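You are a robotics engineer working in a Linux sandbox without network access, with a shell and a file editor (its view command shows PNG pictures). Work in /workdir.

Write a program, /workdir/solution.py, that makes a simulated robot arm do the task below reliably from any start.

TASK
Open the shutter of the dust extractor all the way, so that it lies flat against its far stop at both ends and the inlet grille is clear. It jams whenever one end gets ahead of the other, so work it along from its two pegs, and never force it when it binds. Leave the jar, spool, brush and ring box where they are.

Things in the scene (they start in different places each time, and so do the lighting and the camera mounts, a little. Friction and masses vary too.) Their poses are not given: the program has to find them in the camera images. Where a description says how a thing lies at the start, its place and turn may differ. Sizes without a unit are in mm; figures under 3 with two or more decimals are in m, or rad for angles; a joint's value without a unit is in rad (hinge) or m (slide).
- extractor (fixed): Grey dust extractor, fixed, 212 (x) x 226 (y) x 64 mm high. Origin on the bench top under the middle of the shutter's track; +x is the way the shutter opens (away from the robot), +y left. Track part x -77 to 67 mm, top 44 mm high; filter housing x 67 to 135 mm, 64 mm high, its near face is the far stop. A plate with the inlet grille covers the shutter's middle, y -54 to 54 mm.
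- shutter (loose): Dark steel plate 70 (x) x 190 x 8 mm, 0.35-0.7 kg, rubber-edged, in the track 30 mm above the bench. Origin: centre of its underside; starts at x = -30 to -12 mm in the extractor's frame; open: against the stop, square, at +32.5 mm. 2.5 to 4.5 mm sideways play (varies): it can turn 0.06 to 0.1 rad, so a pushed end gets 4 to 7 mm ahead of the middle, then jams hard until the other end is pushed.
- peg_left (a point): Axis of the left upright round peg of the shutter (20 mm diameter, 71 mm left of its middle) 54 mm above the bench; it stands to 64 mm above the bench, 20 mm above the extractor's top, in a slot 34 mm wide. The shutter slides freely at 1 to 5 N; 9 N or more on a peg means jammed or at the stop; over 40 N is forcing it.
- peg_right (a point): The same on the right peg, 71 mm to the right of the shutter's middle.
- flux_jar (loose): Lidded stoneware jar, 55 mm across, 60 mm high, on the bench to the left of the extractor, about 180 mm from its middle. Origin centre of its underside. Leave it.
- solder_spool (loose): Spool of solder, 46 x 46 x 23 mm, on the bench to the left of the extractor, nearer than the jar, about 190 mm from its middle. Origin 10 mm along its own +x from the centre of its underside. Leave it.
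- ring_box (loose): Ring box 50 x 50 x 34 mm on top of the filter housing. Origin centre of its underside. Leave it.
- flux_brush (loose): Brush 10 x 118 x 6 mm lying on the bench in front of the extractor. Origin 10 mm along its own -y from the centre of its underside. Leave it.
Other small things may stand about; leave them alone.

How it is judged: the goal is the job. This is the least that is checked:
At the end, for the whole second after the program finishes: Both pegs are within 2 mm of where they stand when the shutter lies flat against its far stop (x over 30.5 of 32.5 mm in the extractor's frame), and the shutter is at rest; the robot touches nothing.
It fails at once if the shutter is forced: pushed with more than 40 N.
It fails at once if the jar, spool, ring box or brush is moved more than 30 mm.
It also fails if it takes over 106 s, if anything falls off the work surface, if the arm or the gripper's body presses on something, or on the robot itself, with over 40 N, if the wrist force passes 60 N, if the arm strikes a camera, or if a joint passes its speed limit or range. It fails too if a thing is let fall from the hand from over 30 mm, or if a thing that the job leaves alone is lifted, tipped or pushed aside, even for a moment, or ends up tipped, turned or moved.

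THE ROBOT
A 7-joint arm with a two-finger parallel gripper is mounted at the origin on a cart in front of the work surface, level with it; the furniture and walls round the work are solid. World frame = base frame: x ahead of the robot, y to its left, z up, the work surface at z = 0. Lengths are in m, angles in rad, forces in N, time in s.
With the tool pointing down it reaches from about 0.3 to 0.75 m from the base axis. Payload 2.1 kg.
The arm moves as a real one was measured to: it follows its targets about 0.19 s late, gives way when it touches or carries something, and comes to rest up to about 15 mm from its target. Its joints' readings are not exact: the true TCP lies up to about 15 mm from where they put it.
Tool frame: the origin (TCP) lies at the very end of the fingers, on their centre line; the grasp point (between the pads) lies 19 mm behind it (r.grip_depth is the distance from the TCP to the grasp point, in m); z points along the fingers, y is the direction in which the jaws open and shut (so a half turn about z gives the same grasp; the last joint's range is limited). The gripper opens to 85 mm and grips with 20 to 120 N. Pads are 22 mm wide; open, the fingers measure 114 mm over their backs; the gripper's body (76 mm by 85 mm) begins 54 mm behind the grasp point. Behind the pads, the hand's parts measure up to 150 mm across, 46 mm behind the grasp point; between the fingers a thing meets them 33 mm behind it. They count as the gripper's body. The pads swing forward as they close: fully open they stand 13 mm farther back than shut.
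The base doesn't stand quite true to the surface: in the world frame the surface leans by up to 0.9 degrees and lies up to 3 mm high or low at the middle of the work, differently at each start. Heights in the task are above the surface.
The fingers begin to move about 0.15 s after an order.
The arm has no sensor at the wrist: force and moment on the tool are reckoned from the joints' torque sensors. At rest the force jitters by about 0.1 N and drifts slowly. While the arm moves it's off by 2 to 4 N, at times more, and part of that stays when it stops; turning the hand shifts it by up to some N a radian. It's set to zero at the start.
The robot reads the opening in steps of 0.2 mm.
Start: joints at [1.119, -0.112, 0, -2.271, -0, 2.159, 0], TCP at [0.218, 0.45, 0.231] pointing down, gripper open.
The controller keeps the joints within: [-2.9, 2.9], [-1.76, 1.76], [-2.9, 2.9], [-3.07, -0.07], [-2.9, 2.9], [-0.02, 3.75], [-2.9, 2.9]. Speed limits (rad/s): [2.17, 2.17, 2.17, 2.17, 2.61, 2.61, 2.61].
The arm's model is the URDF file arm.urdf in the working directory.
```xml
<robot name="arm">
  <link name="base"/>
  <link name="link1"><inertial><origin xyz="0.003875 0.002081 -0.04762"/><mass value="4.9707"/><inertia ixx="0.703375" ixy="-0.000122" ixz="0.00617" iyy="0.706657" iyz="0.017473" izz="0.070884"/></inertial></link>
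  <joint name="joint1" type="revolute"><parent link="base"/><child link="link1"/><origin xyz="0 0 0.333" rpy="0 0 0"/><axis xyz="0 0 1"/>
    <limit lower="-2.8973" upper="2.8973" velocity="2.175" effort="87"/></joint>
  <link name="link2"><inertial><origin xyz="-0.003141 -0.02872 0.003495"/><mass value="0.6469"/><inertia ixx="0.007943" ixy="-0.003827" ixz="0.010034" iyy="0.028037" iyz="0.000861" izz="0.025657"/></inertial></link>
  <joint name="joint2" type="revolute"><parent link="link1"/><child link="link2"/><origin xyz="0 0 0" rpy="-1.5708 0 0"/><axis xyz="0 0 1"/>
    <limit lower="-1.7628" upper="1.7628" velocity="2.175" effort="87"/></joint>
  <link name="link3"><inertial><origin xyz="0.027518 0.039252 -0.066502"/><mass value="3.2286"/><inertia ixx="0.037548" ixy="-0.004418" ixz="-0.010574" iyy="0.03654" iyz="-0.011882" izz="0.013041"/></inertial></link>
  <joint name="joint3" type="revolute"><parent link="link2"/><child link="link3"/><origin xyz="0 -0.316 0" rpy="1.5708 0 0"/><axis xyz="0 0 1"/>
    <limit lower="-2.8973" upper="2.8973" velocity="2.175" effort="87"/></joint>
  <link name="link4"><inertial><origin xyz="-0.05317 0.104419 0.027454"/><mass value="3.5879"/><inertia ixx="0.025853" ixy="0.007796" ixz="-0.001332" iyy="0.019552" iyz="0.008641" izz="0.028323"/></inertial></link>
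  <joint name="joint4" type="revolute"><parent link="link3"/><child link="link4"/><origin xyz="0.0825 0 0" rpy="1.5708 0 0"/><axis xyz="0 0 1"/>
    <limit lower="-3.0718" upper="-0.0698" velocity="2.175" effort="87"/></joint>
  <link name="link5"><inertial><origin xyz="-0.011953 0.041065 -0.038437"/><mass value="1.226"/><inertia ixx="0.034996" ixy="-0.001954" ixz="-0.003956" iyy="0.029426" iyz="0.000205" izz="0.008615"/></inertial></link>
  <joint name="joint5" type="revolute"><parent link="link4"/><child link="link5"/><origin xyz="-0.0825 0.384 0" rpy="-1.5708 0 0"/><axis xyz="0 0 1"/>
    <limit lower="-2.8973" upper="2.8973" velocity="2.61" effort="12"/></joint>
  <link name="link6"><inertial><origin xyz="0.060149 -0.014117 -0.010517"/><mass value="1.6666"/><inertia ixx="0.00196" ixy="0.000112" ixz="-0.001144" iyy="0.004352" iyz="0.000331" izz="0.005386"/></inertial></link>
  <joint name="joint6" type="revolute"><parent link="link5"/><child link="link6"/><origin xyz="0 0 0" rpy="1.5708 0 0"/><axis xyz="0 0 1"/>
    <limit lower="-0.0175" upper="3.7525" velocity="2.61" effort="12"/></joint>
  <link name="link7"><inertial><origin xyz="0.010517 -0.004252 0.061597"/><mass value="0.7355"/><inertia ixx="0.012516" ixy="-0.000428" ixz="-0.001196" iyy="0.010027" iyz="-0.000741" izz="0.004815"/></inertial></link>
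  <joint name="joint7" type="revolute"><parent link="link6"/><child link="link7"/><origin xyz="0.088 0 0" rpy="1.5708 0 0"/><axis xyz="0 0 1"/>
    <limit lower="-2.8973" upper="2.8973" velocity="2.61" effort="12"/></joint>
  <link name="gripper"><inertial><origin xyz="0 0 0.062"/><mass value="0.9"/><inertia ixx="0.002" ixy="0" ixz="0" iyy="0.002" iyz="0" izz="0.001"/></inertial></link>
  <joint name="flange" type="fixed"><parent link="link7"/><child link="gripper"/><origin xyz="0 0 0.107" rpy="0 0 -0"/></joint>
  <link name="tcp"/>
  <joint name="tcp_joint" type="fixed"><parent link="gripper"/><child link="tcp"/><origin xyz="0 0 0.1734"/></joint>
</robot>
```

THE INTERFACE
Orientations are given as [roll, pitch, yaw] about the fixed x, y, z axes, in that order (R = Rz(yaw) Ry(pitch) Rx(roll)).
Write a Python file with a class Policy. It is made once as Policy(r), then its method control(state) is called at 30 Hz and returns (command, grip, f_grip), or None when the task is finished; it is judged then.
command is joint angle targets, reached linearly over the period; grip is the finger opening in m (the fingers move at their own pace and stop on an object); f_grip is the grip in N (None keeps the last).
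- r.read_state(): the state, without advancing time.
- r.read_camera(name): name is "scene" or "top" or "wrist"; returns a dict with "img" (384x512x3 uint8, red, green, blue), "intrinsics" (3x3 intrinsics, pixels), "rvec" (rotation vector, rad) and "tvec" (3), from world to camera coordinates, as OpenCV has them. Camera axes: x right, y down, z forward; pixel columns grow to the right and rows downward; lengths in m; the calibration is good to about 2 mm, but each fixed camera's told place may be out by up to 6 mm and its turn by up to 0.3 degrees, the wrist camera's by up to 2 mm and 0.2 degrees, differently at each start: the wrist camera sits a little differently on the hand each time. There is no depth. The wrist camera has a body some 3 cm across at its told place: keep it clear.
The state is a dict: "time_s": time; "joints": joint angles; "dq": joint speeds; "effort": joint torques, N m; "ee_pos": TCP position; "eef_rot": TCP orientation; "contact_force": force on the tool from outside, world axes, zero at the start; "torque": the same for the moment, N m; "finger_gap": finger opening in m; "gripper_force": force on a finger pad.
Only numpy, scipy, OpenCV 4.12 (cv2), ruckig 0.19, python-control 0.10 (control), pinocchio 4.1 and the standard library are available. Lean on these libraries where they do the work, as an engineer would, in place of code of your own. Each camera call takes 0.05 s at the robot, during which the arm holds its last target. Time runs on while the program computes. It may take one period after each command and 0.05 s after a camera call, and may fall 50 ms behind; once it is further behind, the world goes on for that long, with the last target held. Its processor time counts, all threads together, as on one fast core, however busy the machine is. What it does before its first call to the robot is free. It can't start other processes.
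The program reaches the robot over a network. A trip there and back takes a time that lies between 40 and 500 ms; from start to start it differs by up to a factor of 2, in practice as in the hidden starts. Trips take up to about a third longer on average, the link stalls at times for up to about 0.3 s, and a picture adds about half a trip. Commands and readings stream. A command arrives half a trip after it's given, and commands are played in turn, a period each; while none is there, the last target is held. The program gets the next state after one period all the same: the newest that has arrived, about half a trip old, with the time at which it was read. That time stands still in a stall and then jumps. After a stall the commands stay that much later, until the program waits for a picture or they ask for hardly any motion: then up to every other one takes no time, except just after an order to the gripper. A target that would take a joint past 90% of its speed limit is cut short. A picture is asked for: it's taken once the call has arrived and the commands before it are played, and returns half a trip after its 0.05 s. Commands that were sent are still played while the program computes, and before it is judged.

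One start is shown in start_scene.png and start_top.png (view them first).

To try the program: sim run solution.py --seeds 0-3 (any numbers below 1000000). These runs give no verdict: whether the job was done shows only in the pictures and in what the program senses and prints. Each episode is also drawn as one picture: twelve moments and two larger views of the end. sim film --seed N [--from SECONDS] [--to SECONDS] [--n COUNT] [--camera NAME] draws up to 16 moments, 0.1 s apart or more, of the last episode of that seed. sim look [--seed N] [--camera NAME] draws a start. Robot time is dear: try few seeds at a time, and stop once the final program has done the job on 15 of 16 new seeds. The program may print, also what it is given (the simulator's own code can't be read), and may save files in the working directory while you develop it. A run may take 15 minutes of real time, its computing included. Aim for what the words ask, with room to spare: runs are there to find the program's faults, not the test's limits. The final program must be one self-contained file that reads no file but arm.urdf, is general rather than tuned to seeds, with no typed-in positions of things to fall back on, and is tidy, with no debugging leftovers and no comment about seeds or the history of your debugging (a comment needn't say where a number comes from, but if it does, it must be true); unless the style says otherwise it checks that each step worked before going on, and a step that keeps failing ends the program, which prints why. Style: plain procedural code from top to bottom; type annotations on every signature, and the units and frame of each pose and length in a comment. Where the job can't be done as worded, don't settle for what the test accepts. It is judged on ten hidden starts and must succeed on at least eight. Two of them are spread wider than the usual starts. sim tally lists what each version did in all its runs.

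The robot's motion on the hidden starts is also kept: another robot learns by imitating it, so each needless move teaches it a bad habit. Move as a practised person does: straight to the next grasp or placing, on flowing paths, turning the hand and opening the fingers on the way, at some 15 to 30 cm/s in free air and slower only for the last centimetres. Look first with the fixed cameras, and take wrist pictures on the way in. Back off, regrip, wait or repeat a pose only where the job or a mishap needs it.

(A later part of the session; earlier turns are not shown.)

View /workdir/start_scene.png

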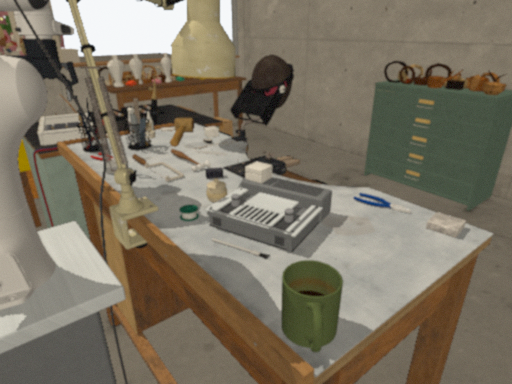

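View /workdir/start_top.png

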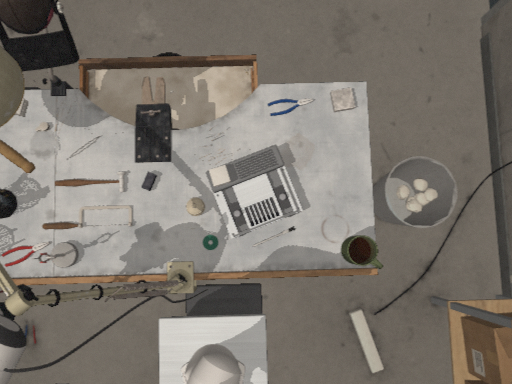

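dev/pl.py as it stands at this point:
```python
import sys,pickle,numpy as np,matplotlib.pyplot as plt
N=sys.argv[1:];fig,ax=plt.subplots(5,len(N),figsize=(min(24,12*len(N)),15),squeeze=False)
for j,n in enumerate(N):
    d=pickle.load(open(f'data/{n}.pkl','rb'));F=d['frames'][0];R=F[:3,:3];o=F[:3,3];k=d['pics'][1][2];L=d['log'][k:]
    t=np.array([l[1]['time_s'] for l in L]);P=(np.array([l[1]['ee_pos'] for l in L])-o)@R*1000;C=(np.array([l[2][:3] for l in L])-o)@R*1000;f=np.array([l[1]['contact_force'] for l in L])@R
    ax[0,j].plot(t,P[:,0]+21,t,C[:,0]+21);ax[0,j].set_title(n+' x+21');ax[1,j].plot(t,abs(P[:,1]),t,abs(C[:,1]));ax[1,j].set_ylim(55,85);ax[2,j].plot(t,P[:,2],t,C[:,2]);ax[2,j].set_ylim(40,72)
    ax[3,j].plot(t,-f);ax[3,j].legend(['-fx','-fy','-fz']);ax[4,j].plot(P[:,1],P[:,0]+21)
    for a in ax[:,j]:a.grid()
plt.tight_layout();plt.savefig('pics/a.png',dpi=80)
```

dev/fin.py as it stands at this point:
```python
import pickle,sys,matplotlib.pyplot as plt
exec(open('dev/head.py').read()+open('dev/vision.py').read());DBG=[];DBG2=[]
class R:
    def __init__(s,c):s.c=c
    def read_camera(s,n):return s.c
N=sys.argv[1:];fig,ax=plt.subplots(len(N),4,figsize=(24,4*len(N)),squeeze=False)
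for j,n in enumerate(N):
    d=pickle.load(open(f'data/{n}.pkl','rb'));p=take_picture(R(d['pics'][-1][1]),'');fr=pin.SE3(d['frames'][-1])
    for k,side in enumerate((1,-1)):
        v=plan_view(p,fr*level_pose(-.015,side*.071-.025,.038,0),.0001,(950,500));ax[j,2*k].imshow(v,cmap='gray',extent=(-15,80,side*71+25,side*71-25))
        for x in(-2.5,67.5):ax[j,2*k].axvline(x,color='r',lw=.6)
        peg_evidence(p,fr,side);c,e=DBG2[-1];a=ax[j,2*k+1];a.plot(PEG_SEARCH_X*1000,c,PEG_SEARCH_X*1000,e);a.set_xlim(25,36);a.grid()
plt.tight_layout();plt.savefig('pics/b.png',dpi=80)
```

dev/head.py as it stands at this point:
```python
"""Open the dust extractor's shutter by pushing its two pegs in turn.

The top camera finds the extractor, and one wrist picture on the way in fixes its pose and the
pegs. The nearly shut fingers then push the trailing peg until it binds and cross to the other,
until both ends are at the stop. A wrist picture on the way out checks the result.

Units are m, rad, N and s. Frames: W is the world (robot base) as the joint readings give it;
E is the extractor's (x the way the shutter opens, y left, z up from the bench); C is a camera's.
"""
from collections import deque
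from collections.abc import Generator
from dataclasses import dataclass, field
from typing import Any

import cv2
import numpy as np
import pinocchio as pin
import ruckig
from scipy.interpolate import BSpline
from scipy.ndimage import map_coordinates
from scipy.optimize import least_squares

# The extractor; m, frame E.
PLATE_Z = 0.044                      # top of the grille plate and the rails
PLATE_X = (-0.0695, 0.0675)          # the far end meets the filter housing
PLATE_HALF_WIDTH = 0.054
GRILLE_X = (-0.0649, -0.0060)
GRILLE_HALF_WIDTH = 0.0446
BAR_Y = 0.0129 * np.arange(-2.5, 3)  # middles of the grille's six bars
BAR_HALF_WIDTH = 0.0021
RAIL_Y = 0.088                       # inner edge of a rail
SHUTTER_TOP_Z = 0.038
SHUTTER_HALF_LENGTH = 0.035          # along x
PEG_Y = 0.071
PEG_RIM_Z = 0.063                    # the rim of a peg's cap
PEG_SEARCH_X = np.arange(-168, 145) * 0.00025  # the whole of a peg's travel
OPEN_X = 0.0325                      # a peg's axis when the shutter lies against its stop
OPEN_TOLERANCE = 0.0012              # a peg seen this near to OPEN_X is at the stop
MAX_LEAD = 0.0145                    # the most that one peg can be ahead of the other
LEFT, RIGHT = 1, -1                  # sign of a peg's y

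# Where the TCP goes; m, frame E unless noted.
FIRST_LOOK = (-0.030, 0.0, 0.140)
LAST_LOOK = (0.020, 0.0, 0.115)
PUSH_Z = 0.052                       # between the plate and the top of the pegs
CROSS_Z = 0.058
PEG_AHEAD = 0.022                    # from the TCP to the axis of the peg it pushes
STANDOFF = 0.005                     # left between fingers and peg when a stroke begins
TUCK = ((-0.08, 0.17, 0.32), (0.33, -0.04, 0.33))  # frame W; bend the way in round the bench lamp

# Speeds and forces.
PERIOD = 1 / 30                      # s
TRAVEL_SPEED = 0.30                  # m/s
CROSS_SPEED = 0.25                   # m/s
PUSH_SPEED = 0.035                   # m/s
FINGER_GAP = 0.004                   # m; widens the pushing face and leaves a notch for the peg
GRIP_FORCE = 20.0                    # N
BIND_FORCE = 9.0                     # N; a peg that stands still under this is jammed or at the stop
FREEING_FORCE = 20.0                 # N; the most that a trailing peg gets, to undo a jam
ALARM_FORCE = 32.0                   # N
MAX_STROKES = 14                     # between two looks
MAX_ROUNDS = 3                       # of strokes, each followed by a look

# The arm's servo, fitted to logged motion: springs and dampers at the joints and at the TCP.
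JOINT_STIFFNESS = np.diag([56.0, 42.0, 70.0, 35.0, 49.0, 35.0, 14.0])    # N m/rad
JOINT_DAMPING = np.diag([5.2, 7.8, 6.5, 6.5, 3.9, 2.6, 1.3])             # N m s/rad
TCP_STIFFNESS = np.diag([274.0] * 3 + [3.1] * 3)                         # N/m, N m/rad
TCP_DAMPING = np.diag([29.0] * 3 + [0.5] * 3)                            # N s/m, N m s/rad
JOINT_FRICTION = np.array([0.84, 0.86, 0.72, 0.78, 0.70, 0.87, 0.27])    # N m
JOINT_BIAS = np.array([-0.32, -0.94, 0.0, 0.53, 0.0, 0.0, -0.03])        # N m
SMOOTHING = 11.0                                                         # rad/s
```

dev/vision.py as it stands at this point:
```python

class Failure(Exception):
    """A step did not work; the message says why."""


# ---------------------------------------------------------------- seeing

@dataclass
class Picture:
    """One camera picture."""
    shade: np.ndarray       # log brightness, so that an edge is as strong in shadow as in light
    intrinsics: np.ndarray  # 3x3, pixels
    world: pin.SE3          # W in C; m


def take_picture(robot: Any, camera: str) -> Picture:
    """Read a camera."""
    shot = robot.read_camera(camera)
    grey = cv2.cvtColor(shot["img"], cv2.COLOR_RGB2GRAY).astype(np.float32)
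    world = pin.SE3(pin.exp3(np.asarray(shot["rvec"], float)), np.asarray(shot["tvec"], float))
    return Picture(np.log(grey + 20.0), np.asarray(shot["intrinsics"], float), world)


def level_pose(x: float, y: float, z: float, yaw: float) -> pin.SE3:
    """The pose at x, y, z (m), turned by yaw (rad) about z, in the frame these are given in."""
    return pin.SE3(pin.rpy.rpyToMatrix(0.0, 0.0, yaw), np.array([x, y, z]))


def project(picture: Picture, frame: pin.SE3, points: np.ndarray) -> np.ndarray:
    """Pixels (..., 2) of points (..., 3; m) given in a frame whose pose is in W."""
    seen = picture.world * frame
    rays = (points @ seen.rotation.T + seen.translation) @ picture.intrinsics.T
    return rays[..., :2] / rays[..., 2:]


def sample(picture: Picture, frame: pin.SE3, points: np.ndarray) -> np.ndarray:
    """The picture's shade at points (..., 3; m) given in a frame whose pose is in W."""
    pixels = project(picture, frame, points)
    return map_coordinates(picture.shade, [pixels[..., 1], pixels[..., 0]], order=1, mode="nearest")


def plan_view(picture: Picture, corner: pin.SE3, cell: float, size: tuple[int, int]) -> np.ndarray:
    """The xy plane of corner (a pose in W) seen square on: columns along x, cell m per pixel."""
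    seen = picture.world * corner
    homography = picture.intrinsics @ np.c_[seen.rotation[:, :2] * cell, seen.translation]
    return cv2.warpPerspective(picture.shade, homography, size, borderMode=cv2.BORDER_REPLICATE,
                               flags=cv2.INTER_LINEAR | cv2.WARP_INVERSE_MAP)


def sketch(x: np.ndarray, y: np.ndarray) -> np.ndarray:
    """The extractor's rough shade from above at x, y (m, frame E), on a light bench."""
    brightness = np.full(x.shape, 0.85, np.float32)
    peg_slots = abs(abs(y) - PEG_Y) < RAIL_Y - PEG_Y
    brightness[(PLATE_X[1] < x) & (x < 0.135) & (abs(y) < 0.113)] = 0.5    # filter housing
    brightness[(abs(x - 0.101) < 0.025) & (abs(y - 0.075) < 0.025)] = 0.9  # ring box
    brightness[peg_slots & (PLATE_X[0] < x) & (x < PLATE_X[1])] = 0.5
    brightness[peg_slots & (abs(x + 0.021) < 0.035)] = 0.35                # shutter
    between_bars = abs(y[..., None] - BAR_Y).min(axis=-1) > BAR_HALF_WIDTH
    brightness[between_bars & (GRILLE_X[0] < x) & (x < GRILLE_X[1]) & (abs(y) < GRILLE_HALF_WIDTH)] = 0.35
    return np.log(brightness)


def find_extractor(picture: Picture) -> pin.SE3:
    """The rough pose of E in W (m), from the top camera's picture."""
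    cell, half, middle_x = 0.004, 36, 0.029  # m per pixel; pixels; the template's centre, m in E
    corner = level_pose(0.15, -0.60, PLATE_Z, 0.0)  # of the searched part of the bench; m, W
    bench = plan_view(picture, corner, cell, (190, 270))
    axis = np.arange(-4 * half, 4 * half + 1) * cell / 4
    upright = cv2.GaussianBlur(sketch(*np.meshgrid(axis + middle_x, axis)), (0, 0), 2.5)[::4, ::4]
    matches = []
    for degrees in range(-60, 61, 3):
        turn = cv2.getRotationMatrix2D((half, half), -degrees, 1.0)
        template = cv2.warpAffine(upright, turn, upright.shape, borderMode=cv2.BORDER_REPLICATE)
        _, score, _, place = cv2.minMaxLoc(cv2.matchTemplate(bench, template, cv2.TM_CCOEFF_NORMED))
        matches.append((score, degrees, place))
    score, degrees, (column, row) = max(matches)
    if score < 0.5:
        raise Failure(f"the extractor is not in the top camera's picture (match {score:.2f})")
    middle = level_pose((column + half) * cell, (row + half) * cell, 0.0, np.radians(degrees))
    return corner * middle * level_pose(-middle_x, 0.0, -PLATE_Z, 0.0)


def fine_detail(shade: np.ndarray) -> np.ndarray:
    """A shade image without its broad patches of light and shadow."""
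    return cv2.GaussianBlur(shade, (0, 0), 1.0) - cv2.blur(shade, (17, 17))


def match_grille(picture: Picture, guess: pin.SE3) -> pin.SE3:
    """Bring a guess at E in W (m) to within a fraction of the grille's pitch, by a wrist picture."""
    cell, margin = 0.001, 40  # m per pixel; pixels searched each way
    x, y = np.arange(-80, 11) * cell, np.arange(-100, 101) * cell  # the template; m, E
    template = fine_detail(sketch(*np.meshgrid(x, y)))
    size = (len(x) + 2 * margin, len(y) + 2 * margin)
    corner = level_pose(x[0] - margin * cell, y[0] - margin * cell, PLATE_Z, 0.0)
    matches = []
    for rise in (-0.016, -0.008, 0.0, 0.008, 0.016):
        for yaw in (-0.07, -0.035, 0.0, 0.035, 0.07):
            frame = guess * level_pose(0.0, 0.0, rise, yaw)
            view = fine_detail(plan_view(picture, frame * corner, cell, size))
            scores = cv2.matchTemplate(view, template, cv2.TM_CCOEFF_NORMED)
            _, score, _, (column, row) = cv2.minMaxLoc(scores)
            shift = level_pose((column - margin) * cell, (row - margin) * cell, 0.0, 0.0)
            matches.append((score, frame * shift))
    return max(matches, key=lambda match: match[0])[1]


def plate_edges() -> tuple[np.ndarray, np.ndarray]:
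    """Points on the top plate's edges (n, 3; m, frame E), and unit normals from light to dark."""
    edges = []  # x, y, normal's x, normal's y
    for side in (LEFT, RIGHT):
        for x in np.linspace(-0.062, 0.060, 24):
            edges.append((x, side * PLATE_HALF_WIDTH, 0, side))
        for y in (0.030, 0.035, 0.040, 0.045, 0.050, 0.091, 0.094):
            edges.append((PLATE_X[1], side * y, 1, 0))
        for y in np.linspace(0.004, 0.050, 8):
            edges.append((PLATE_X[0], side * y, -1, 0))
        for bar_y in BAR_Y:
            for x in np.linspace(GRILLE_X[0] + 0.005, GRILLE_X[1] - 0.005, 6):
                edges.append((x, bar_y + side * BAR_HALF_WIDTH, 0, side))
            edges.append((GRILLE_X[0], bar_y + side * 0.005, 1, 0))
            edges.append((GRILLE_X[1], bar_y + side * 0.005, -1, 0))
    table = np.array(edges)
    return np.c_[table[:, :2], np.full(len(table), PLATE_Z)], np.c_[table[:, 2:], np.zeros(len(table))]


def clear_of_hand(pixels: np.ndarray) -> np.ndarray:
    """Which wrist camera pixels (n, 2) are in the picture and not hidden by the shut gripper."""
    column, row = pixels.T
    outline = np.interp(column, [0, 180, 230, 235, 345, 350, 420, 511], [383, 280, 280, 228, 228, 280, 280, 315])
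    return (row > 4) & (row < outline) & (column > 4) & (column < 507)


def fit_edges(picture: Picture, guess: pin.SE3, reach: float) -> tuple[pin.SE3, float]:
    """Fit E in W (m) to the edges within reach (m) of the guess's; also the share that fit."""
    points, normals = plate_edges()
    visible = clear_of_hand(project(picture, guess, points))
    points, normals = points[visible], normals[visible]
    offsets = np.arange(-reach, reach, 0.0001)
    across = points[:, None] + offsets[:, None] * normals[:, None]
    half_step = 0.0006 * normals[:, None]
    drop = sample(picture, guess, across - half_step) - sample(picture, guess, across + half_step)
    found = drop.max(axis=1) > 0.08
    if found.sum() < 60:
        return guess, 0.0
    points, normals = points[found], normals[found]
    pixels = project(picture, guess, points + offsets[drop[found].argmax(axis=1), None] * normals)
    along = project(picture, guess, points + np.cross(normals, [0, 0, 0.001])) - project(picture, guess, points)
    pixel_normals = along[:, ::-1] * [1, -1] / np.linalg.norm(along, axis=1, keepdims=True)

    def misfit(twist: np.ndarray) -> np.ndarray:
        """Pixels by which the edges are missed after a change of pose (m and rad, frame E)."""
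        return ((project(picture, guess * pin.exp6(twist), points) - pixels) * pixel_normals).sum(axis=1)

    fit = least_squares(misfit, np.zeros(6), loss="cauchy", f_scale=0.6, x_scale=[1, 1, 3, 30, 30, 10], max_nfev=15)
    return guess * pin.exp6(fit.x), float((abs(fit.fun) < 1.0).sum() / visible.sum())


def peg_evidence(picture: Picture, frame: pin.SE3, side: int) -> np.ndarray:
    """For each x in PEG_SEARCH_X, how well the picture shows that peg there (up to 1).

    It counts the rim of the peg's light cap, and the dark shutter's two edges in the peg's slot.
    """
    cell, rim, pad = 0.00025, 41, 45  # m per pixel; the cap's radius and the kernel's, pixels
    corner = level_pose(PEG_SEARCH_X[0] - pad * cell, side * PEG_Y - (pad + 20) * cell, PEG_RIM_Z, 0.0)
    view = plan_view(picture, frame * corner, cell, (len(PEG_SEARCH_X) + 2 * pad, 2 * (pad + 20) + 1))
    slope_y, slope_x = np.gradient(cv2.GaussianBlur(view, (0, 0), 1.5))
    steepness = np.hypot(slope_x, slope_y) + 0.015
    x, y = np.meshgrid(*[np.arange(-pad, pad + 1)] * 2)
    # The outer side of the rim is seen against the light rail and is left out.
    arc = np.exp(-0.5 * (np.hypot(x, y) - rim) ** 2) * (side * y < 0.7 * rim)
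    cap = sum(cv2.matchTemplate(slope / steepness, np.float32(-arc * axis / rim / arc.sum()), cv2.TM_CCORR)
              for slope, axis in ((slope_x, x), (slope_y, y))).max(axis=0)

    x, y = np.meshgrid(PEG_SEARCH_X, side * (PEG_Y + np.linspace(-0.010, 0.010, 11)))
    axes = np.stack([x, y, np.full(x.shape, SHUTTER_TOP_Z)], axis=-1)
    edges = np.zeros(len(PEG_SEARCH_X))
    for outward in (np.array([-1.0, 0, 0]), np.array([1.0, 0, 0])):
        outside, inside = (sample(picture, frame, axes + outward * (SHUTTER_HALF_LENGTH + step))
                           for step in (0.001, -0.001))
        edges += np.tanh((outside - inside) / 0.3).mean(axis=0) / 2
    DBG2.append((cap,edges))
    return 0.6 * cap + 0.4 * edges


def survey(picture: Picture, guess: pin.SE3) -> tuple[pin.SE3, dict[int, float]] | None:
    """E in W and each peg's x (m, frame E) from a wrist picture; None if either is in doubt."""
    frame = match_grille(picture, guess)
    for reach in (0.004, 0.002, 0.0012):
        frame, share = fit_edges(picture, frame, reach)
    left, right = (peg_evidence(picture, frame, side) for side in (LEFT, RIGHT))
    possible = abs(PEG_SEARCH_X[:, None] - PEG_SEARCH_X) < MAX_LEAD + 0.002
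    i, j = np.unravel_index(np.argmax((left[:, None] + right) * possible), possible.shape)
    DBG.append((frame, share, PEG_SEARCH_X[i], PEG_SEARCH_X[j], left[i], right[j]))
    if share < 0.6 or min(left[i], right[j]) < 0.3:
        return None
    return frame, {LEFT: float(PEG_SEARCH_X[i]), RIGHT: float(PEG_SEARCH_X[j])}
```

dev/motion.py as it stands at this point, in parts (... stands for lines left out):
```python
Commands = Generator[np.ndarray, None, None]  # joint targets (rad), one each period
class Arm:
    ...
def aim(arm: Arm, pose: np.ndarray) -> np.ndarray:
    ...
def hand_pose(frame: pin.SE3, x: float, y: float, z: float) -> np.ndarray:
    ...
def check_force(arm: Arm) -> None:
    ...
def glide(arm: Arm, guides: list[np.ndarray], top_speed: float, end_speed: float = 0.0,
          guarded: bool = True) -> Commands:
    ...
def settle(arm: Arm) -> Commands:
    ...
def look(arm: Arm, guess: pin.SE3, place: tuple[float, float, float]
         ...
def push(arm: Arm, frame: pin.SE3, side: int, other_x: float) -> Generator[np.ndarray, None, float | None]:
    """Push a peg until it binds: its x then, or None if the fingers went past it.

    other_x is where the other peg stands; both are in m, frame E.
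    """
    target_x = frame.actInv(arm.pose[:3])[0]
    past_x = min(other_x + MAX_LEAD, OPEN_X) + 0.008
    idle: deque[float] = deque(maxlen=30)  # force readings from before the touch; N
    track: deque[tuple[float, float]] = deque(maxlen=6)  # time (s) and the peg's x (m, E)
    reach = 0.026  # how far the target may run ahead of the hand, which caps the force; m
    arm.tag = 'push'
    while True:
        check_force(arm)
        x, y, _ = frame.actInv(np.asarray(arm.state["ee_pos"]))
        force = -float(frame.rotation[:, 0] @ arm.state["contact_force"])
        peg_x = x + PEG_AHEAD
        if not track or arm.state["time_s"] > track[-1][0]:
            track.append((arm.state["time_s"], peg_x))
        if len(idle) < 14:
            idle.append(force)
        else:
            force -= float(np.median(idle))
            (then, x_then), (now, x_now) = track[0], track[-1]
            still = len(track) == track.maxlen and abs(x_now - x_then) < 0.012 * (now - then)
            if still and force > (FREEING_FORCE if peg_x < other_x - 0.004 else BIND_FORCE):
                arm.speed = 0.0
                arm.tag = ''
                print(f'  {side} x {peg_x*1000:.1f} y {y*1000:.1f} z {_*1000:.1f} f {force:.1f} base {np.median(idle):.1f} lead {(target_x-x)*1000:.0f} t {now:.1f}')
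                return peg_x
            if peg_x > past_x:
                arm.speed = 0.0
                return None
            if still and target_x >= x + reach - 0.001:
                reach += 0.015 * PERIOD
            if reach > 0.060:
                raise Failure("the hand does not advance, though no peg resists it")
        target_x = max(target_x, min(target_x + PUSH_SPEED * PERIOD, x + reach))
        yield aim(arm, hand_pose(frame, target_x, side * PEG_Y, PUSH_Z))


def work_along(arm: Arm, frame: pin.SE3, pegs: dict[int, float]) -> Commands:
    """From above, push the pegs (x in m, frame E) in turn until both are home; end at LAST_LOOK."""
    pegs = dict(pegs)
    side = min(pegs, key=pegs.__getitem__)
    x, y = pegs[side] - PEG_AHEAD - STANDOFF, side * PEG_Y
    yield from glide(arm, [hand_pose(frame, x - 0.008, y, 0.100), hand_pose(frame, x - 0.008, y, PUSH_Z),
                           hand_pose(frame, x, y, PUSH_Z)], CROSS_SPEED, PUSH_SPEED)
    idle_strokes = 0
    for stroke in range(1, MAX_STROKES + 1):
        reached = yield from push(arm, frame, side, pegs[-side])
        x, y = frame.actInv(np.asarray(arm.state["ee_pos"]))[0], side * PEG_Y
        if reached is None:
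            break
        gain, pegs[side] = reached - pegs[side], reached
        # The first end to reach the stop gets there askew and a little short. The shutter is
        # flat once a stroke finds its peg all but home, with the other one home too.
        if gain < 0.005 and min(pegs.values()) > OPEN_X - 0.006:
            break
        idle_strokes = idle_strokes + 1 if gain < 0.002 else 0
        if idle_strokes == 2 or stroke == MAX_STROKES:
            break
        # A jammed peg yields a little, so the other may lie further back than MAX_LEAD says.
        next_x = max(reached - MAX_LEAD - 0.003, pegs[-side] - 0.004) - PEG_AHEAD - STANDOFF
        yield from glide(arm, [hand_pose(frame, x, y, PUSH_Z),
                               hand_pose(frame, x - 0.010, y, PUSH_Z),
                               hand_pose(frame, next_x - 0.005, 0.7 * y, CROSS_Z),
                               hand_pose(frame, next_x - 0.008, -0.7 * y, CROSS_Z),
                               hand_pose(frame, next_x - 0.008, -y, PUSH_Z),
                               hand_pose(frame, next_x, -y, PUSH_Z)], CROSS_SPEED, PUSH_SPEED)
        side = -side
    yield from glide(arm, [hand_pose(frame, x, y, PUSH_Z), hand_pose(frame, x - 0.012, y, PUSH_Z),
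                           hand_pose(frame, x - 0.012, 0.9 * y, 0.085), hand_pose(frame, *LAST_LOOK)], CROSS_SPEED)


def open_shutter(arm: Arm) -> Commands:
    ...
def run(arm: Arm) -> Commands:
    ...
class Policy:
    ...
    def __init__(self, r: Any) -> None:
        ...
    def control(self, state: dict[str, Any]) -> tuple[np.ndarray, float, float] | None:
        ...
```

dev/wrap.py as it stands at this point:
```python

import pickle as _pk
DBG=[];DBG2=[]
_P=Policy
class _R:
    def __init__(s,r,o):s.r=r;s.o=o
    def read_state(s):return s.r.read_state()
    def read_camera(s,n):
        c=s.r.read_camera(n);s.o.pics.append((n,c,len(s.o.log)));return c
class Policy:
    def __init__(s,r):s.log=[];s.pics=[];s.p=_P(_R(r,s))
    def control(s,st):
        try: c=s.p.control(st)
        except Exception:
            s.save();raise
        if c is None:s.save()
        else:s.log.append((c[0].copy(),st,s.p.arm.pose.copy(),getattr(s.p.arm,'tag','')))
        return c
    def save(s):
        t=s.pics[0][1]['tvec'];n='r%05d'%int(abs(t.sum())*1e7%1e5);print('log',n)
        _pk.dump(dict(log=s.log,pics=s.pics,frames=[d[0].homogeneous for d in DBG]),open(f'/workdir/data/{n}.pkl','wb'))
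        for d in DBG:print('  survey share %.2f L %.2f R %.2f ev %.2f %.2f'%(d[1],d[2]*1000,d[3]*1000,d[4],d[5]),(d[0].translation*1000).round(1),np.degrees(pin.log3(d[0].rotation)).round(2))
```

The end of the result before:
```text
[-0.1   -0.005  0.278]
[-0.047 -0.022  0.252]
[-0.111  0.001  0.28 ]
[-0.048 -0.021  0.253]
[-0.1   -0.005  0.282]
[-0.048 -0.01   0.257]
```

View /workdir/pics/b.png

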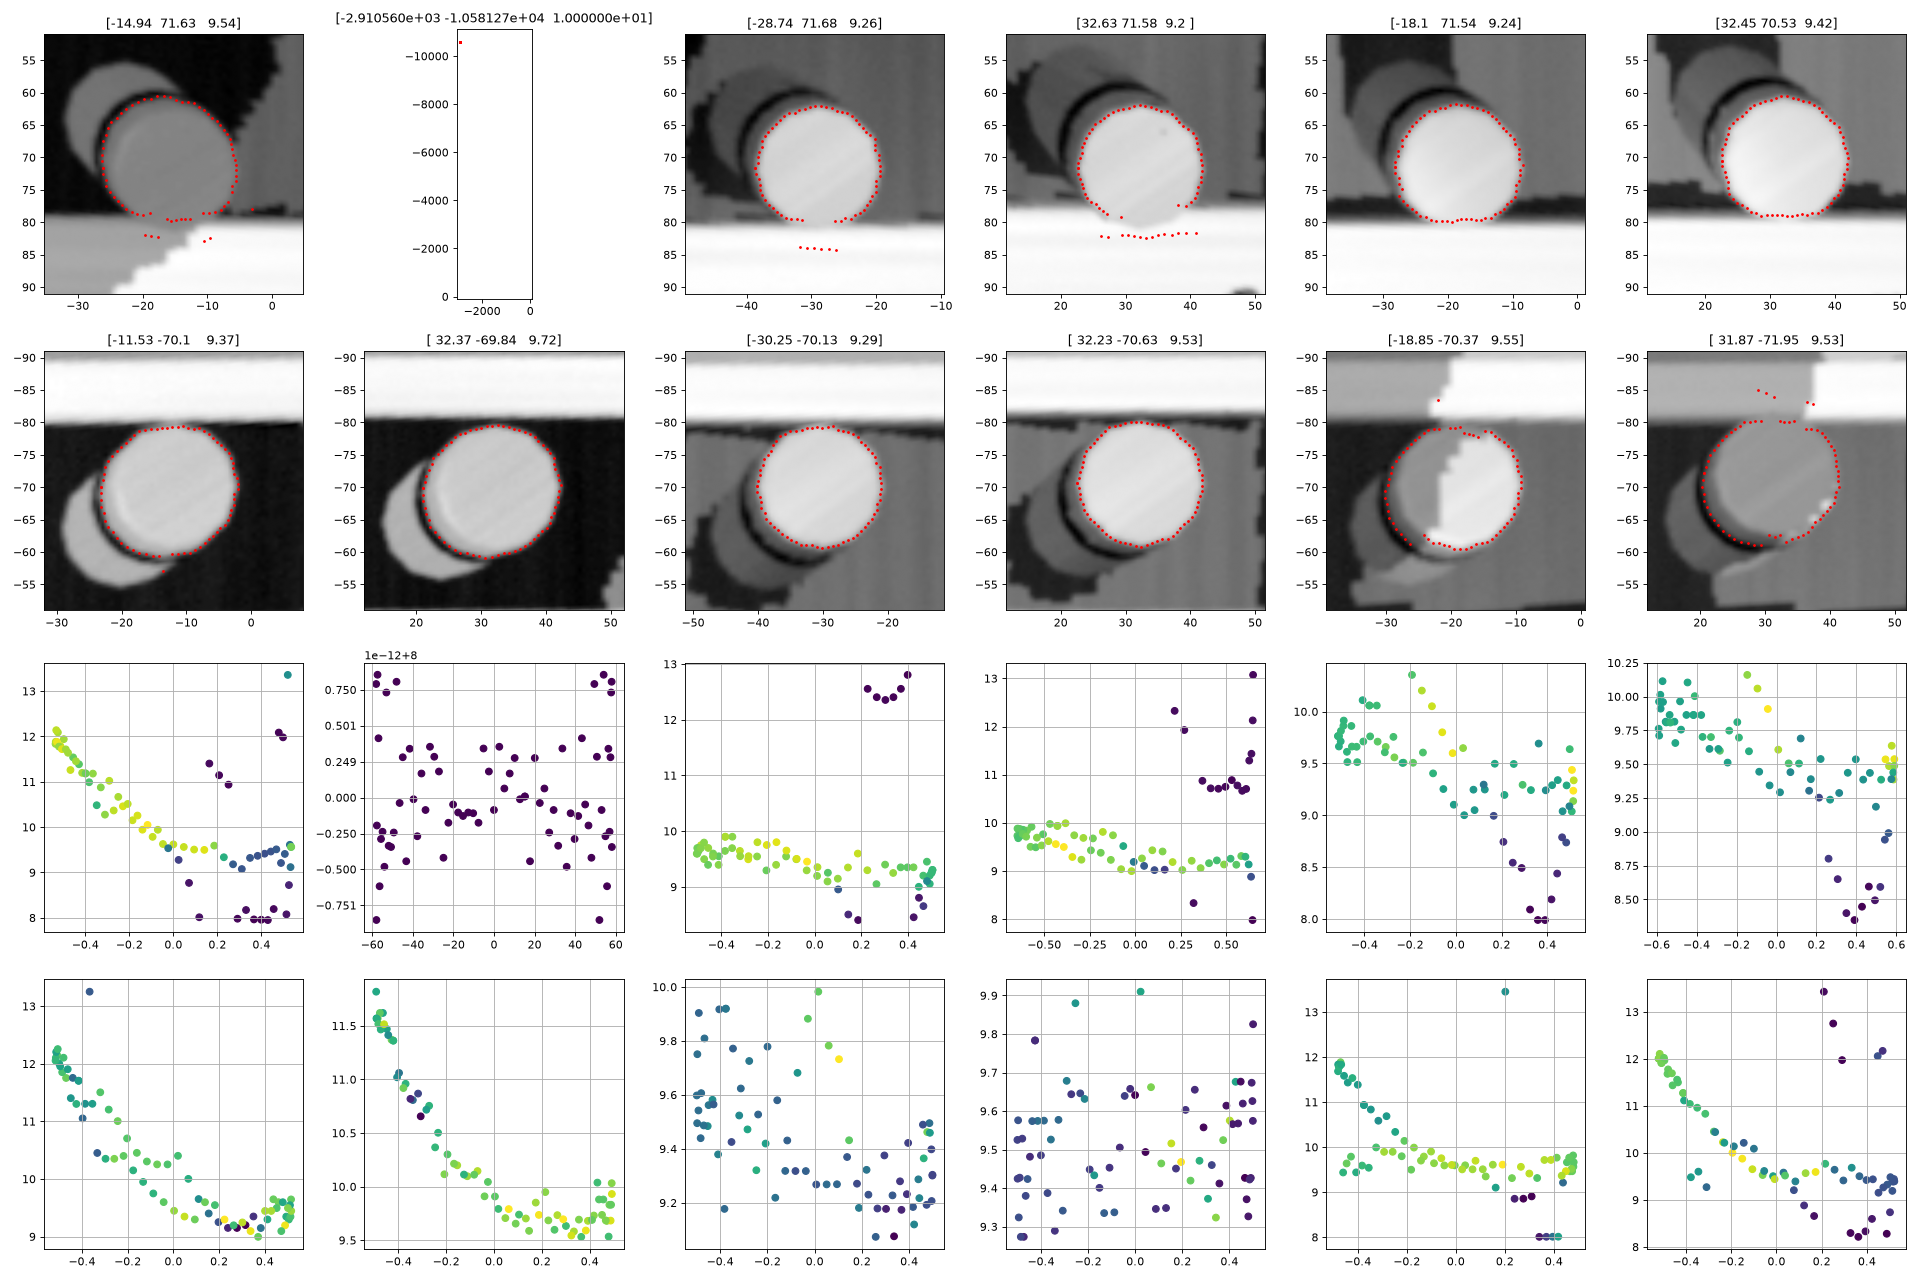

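```bash
cd /workdir; python3 - <<'E'
h=open('dev/head.py').read()
h=h.replace("SHUTTER_TOP_Z = 0.038\n","SHUTTER_Z = (0.030, 0.038)           # underside and top\n")
h=h.replace("PEG_RIM_Z = 0.063                    # the rim of a peg's cap\n","CAP_RADIUS = 0.0095                  # of a peg's light top\nCAP_Z = (0.0595, 0.064)              # a dark groove runs under the cap\n")
h=h.replace("PUSH_SPEED = 0.035 ","PUSH_SPEED = 0.040 ").replace("PUSH_Z = 0.052","PUSH_Z = 0.051")
open('dev/head.py','w').write(h)
v=open('dev/vision.py').read()
a=v.index('def peg_evidence');b=v.index('def survey')
v=v[:a]+'''def arc_evidence(picture: Picture, frame: pin.SE3, side: int, z: float, facing: float, spread: float) -> np.ndarray:
    """How well an arc of a peg's cap shows, light inside, for each y (rows) and PEG_SEARCH_X.

    The arc lies z m up, within spread of the bearing facing (rad from +x; all in frame E).
    """
    cell, pad, play = 0.00025, 42, 20  # m per pixel; the kernel's radius and the y searched, pixels
    corner = level_pose(PEG_SEARCH_X[0] - pad * cell, side * PEG_Y - (pad + play) * cell, z, 0.0)
    view = plan_view(picture, frame * corner, cell, (len(PEG_SEARCH_X) + 2 * pad, 2 * (pad + play) + 1))
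    slope_y, slope_x = np.gradient(cv2.GaussianBlur(view, (0, 0), 1.5))
    steepness = np.hypot(slope_x, slope_y) + 0.015
    x, y = np.meshgrid(*[np.arange(-pad, pad + 1) * cell] * 2)
    bearing = np.arctan2(y, x)
    arc = np.exp(-0.5 * ((np.hypot(x, y) - CAP_RADIUS) / cell) ** 2) * (np.cos(bearing - facing) > np.cos(spread))
    return sum(cv2.matchTemplate(slope / steepness, np.float32(-outward * arc / arc.sum()), cv2.TM_CCORR)
               for slope, outward in ((slope_x, np.cos(bearing)), (slope_y, np.sin(bearing))))


def peg_evidence(picture: Picture, frame: pin.SE3, side: int) -> np.ndarray:
    """For each of PEG_SEARCH_X, how well a wrist picture shows that peg there (up to 1)."""
    # The camera looks from behind and from between the pegs. It sees the far rim of the cap
    # against the dark shutter, and on the near side the groove under the cap.
    rim = arc_evidence(picture, frame, side, CAP_Z[1], 0.0, 1.2)
    groove = arc_evidence(picture, frame, side, CAP_Z[0], -side * 2.3, 1.2)
    # The shutter's near and far edges show in the peg's slot.
    x, y = np.meshgrid(PEG_SEARCH_X, side * (PEG_Y + np.linspace(-0.010, 0.010, 11)))
    edges = np.zeros(len(PEG_SEARCH_X))
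    for outward, z in zip((-1, 1), SHUTTER_Z):
        outside, inside = (sample(picture, frame, np.dstack([x + outward * distance, y, np.full(x.shape, z)]))
                           for distance in (SHUTTER_HALF_LENGTH + 0.001, SHUTTER_HALF_LENGTH - 0.001))
        edges += np.tanh((outside - inside) / 0.3).mean(axis=0) / 2
    DBG2.append(((rim+groove).max(axis=0)/2,edges))
    return 0.4 * (rim + groove).max(axis=0) + 0.2 * edges


'''+v[b:]
open('dev/vision.py','w').write(v)
m=open('dev/motion.py').read()
m=m.replace("reach = 0.026 ","reach = 0.030 ")
m=m.replace('''        if reached is None:
            break
''','''        yield from glide(arm, [hand_pose(frame, x - 0.006, y, PUSH_Z)], CROSS_SPEED, PUSH_SPEED)  # let go
        if reached is None:
            break
''').replace('''[hand_pose(frame, x, y, PUSH_Z),
                               hand_pose(frame, x - 0.010, y, PUSH_Z),''','''[hand_pose(frame, x - 0.011, y, PUSH_Z),''').replace('''[hand_pose(frame, x, y, PUSH_Z), hand_pose(frame, x - 0.012, y, PUSH_Z),
                           hand_pose(frame, x - 0.012, 0.9 * y, 0.085), hand_pose(frame, *LAST_LOOK)]''','''[hand_pose(frame, x - 0.012, y, PUSH_Z), hand_pose(frame, x - 0.012, 0.9 * y, 0.085),
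                           hand_pose(frame, *LAST_LOOK)]''')
open('dev/motion.py','w').write(m)
E
cat > dev/tv2.py <<'E'
import pickle,sys,glob,matplotlib.pyplot as plt
exec(open('dev/head.py').read()+open('dev/vision.py').read());DBG=[];DBG2=[]
class R:
    def __init__(s,c):s.c=c
    def read_camera(s,n):return s.c
for n in sorted(glob.glob('data/r*.pkl')):
    d=pickle.load(open(n,'rb'));g=find_extractor(take_picture(R(d['pics'][0][1]),''))
    for _,c,_ in d['pics'][1:]:
        p=take_picture(R(c),'');survey(p,g);fr,sh,l,r,a,b=DBG[-1];s=''
        for side,x in((1,l),(-1,r)):
            e=peg_evidence(p,fr,side);s+=' 2nd %.2f cap %.2f'%(e[abs(PEG_SEARCH_X-x)>.003].max(),PEG_SEARCH_X[DBG2[-1][0].argmax()]*1e3)
        print(n,'%.2f L %.2f R %.2f ev %.2f %.2f'%(sh,l*1e3,r*1e3,a,b),s,((fr.translation-g.translation)*1e3).round(0))
E
python3 dev/tv2.py
```

```text
data/r05084.pkl 0.99 L -14.75 R -11.50 ev 0.66 0.80  2nd 0.44 cap -15.00 2nd 0.37 cap -11.75 [ -3. -11.   5.]
data/r05084.pkl 0.96 L 32.25 R 32.50 ev 0.51 0.81  2nd 0.15 cap 32.00 2nd 0.41 cap 32.50 [ -1. -10.   5.]
data/r13878.pkl 1.00 L -29.00 R -30.50 ev 0.67 0.77  2nd 0.32 cap -29.25 2nd 0.24 cap -30.50 [  9. -18.   5.]
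data/r13878.pkl 1.00 L 31.00 R 32.00 ev 0.53 0.73  2nd 0.26 cap 30.75 2nd 0.27 cap 32.00 [  9. -19.   3.]
data/r13878.pkl 1.00 L 32.25 R 31.75 ev 0.59 0.73  2nd 0.24 cap 32.00 2nd 0.23 cap 31.75 [  9. -19.   3.]
data/r13878.pkl 1.00 L 32.25 R 32.25 ev 0.56 0.73  2nd 0.27 cap 32.00 2nd 0.27 cap 32.00 [  9. -19.   3.]
data/r42112.pkl 1.00 L -18.25 R -18.75 ev 0.77 0.81  2nd 0.34 cap -18.50 2nd 0.29 cap -19.00 [ 3. -9.  3.]
data/r42112.pkl 0.95 L 31.75 R 32.25 ev 0.64 0.55  2nd 0.21 cap 31.75 2nd 0.24 cap 32.00 [ 2. -9.  3.]
data/r42112.pkl 0.98 L 32.25 R 32.00 ev 0.65 0.54  2nd 0.20 cap 32.00 2nd 0.23 cap 31.75 [ 3. -9.  3.]
data/r42112.pkl 0.98 L 32.25 R 32.25 ev 0.65 0.53  2nd 0.21 cap 32.00 2nd 0.26 cap 31.75 [ 3. -9.  3.]
```

```bash
cd /workdir; cat dev/head.py dev/vision.py dev/motion.py dev/wrap.py > dev/run.py; sim run dev/run.py --seeds 1-4
```

```text
seed 1: ran (32.34 s, 0.06 s of it while the program computed)
  peaks (forces smoothed over 0.04 s; joint_speed as a share of its limit): {'wrist_N': 16.09, 'joint_speed': 0.66}
  printed:
      -1 x -18.2 y -71.1 z 52.8 f 9.2 base 3.2 lead 30 t 6.5
      1 x -3.9 y 70.1 z 51.8 f 9.4 base 2.9 lead 32 t 9.7
      -1 x 5.5 y -70.3 z 51.7 f 9.8 base 2.4 lead 33 t 12.9
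      1 x 19.6 y 69.9 z 51.9 f 10.1 base 2.2 lead 30 t 16.1
      -1 x 29.4 y -70.6 z 51.7 f 9.1 base 3.2 lead 34 t 19.4
      1 x 32.0 y 70.3 z 51.7 f 9.3 base 2.3 lead 32 t 22.3
      -1 x 30.8 y -68.9 z 51.6 f 9.8 base 2.9 lead 33 t 25.0
      1 x 32.7 y 69.7 z 52.9 f 9.1 base 2.0 lead 31 t 28.9
    The shutter is open: pegs at 32.2 and 31.8 of 32.5 mm.
    log r13878
      survey share 1.00 L -29.00 R -30.50 ev 0.67 0.77 [ 470.8 -185.8    4.6] [-0.91  0.29 -7.63]
      survey share 0.99 L 30.75 R 32.00 ev 0.53 0.73 [ 470.4 -186.3    3.2] [-0.9   0.44 -7.6 ]
      survey share 1.00 L 32.25 R 31.75 ev 0.59 0.73 [ 470.5 -186.2    3.5] [-1.06  0.48 -7.62]
seed 2: ran (32.89 s)
  peaks (forces smoothed over 0.04 s; joint_speed as a share of its limit): {'wrist_N': 15.95, 'joint_speed': 0.62}
  printed:
      -1 x -10.8 y -72.0 z 52.7 f 9.6 base 1.0 lead 33 t 6.9
      1 x 0.2 y 69.7 z 51.9 f 9.3 base 0.5 lead 33 t 10.2
      -1 x 6.8 y -70.6 z 51.6 f 9.7 base 0.3 lead 33 t 13.4
      1 x 18.3 y 69.7 z 51.8 f 9.4 base 0.8 lead 33 t 16.7
      -1 x 25.1 y -70.7 z 51.6 f 9.4 base 1.0 lead 35 t 20.1
      1 x 31.1 y 70.2 z 51.6 f 9.2 base 0.4 lead 31 t 23.2
      -1 x 30.2 y -71.2 z 51.6 f 9.9 base 0.6 lead 33 t 26.2
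      1 x 31.6 y 68.9 z 51.6 f 9.1 base 0.6 lead 34 t 29.1
    The shutter is open: pegs at 32.2 and 32.2 of 32.5 mm.
    log r42112
      survey share 1.00 L -18.25 R -18.75 ev 0.77 0.81 [ 559.8 -122.4    3.1] [-0.14 -0.06  3.78]
      survey share 0.96 L 32.25 R 32.25 ev 0.65 0.61 [ 559.7 -122.4    2.7] [-0.28  0.11  3.75]
seed 3: ran (32.22 s)
  peaks (forces smoothed over 0.04 s; joint_speed as a share of its limit): {'wrist_N': 17.39, 'joint_speed': 0.63}
  printed:
      1 x -18.1 y 69.6 z 52.8 f 9.1 base -0.4 lead 32 t 6.3
      -1 x -9.6 y -70.8 z 52.2 f 10.0 base -0.6 lead 31 t 9.4
      1 x 2.9 y 69.6 z 51.7 f 9.4 base -0.2 lead 32 t 12.5
      -1 x 12.6 y -71.2 z 51.9 f 10.1 base 0.2 lead 37 t 16.0
      1 x 24.5 y 69.8 z 51.9 f 9.2 base -0.7 lead 36 t 19.4
      -1 x 30.6 y -70.8 z 51.9 f 9.1 base -0.8 lead 35 t 22.8
      1 x 32.2 y 69.7 z 51.6 f 9.4 base -0.4 lead 33 t 25.8
      -1 x 31.4 y -69.4 z 51.7 f 9.5 base -0.4 lead 35 t 28.6
    The shutter is open: pegs at 32.0 and 32.2 of 32.5 mm.
    log r04409
      survey share 1.00 L -28.00 R -28.00 ev 0.71 0.80 [ 494.9 -106.2    1.5] [  0.5   -0.43 -16.43]
      survey share 1.00 L 32.00 R 32.25 ev 0.56 0.70 [ 495.3 -107.2    1. ] [ -0.37  -1.42 -16.36]
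seed 4: ran (27.27 s)
  peaks (forces smoothed over 0.04 s; joint_speed as a share of its limit): {'wrist_N': 17.58, 'joint_speed': 0.61}
  printed:
      -1 x -7.1 y -72.1 z 53.0 f 9.5 base -1.7 lead 33 t 7.3
      1 x 6.4 y 70.4 z 52.0 f 10.1 base -1.7 lead 35 t 10.8
      -1 x 17.0 y -70.9 z 52.1 f 9.1 base -1.6 lead 37 t 14.3
      1 x 32.1 y 70.1 z 52.2 f 9.1 base -0.9 lead 37 t 17.9
      -1 x 31.8 y -71.4 z 51.5 f 9.3 base -1.3 lead 31 t 20.9
      1 x 33.4 y 69.0 z 51.4 f 9.2 base -1.8 lead 32 t 23.6
    The shutter is open: pegs at 32.2 and 32.2 of 32.5 mm.
    log r79284
      survey share 1.00 L -20.25 R -20.50 ev 0.66 0.72 [578.  -78.4   4.2] [-0.93  1.58  4.16]
      survey share 0.99 L 32.25 R 32.25 ev 0.59 0.73 [579.2 -78.8   4. ] [-1.17  0.27  4.25]
seed 1 drawn, picture: /workdir/pics/film_19_1.png
seed 2 drawn, picture: /workdir/pics/film_19_2.png
seed 3 drawn, picture: /workdir/pics/film_19_3.png
seed 4 drawn, picture: /workdir/pics/film_19_4.png
4 run
```

```bash
cd /workdir; python3 dev/pl.py r13878 r04409
```

View /workdir/pics/a.png

View /workdir/pics/film_19_3.png

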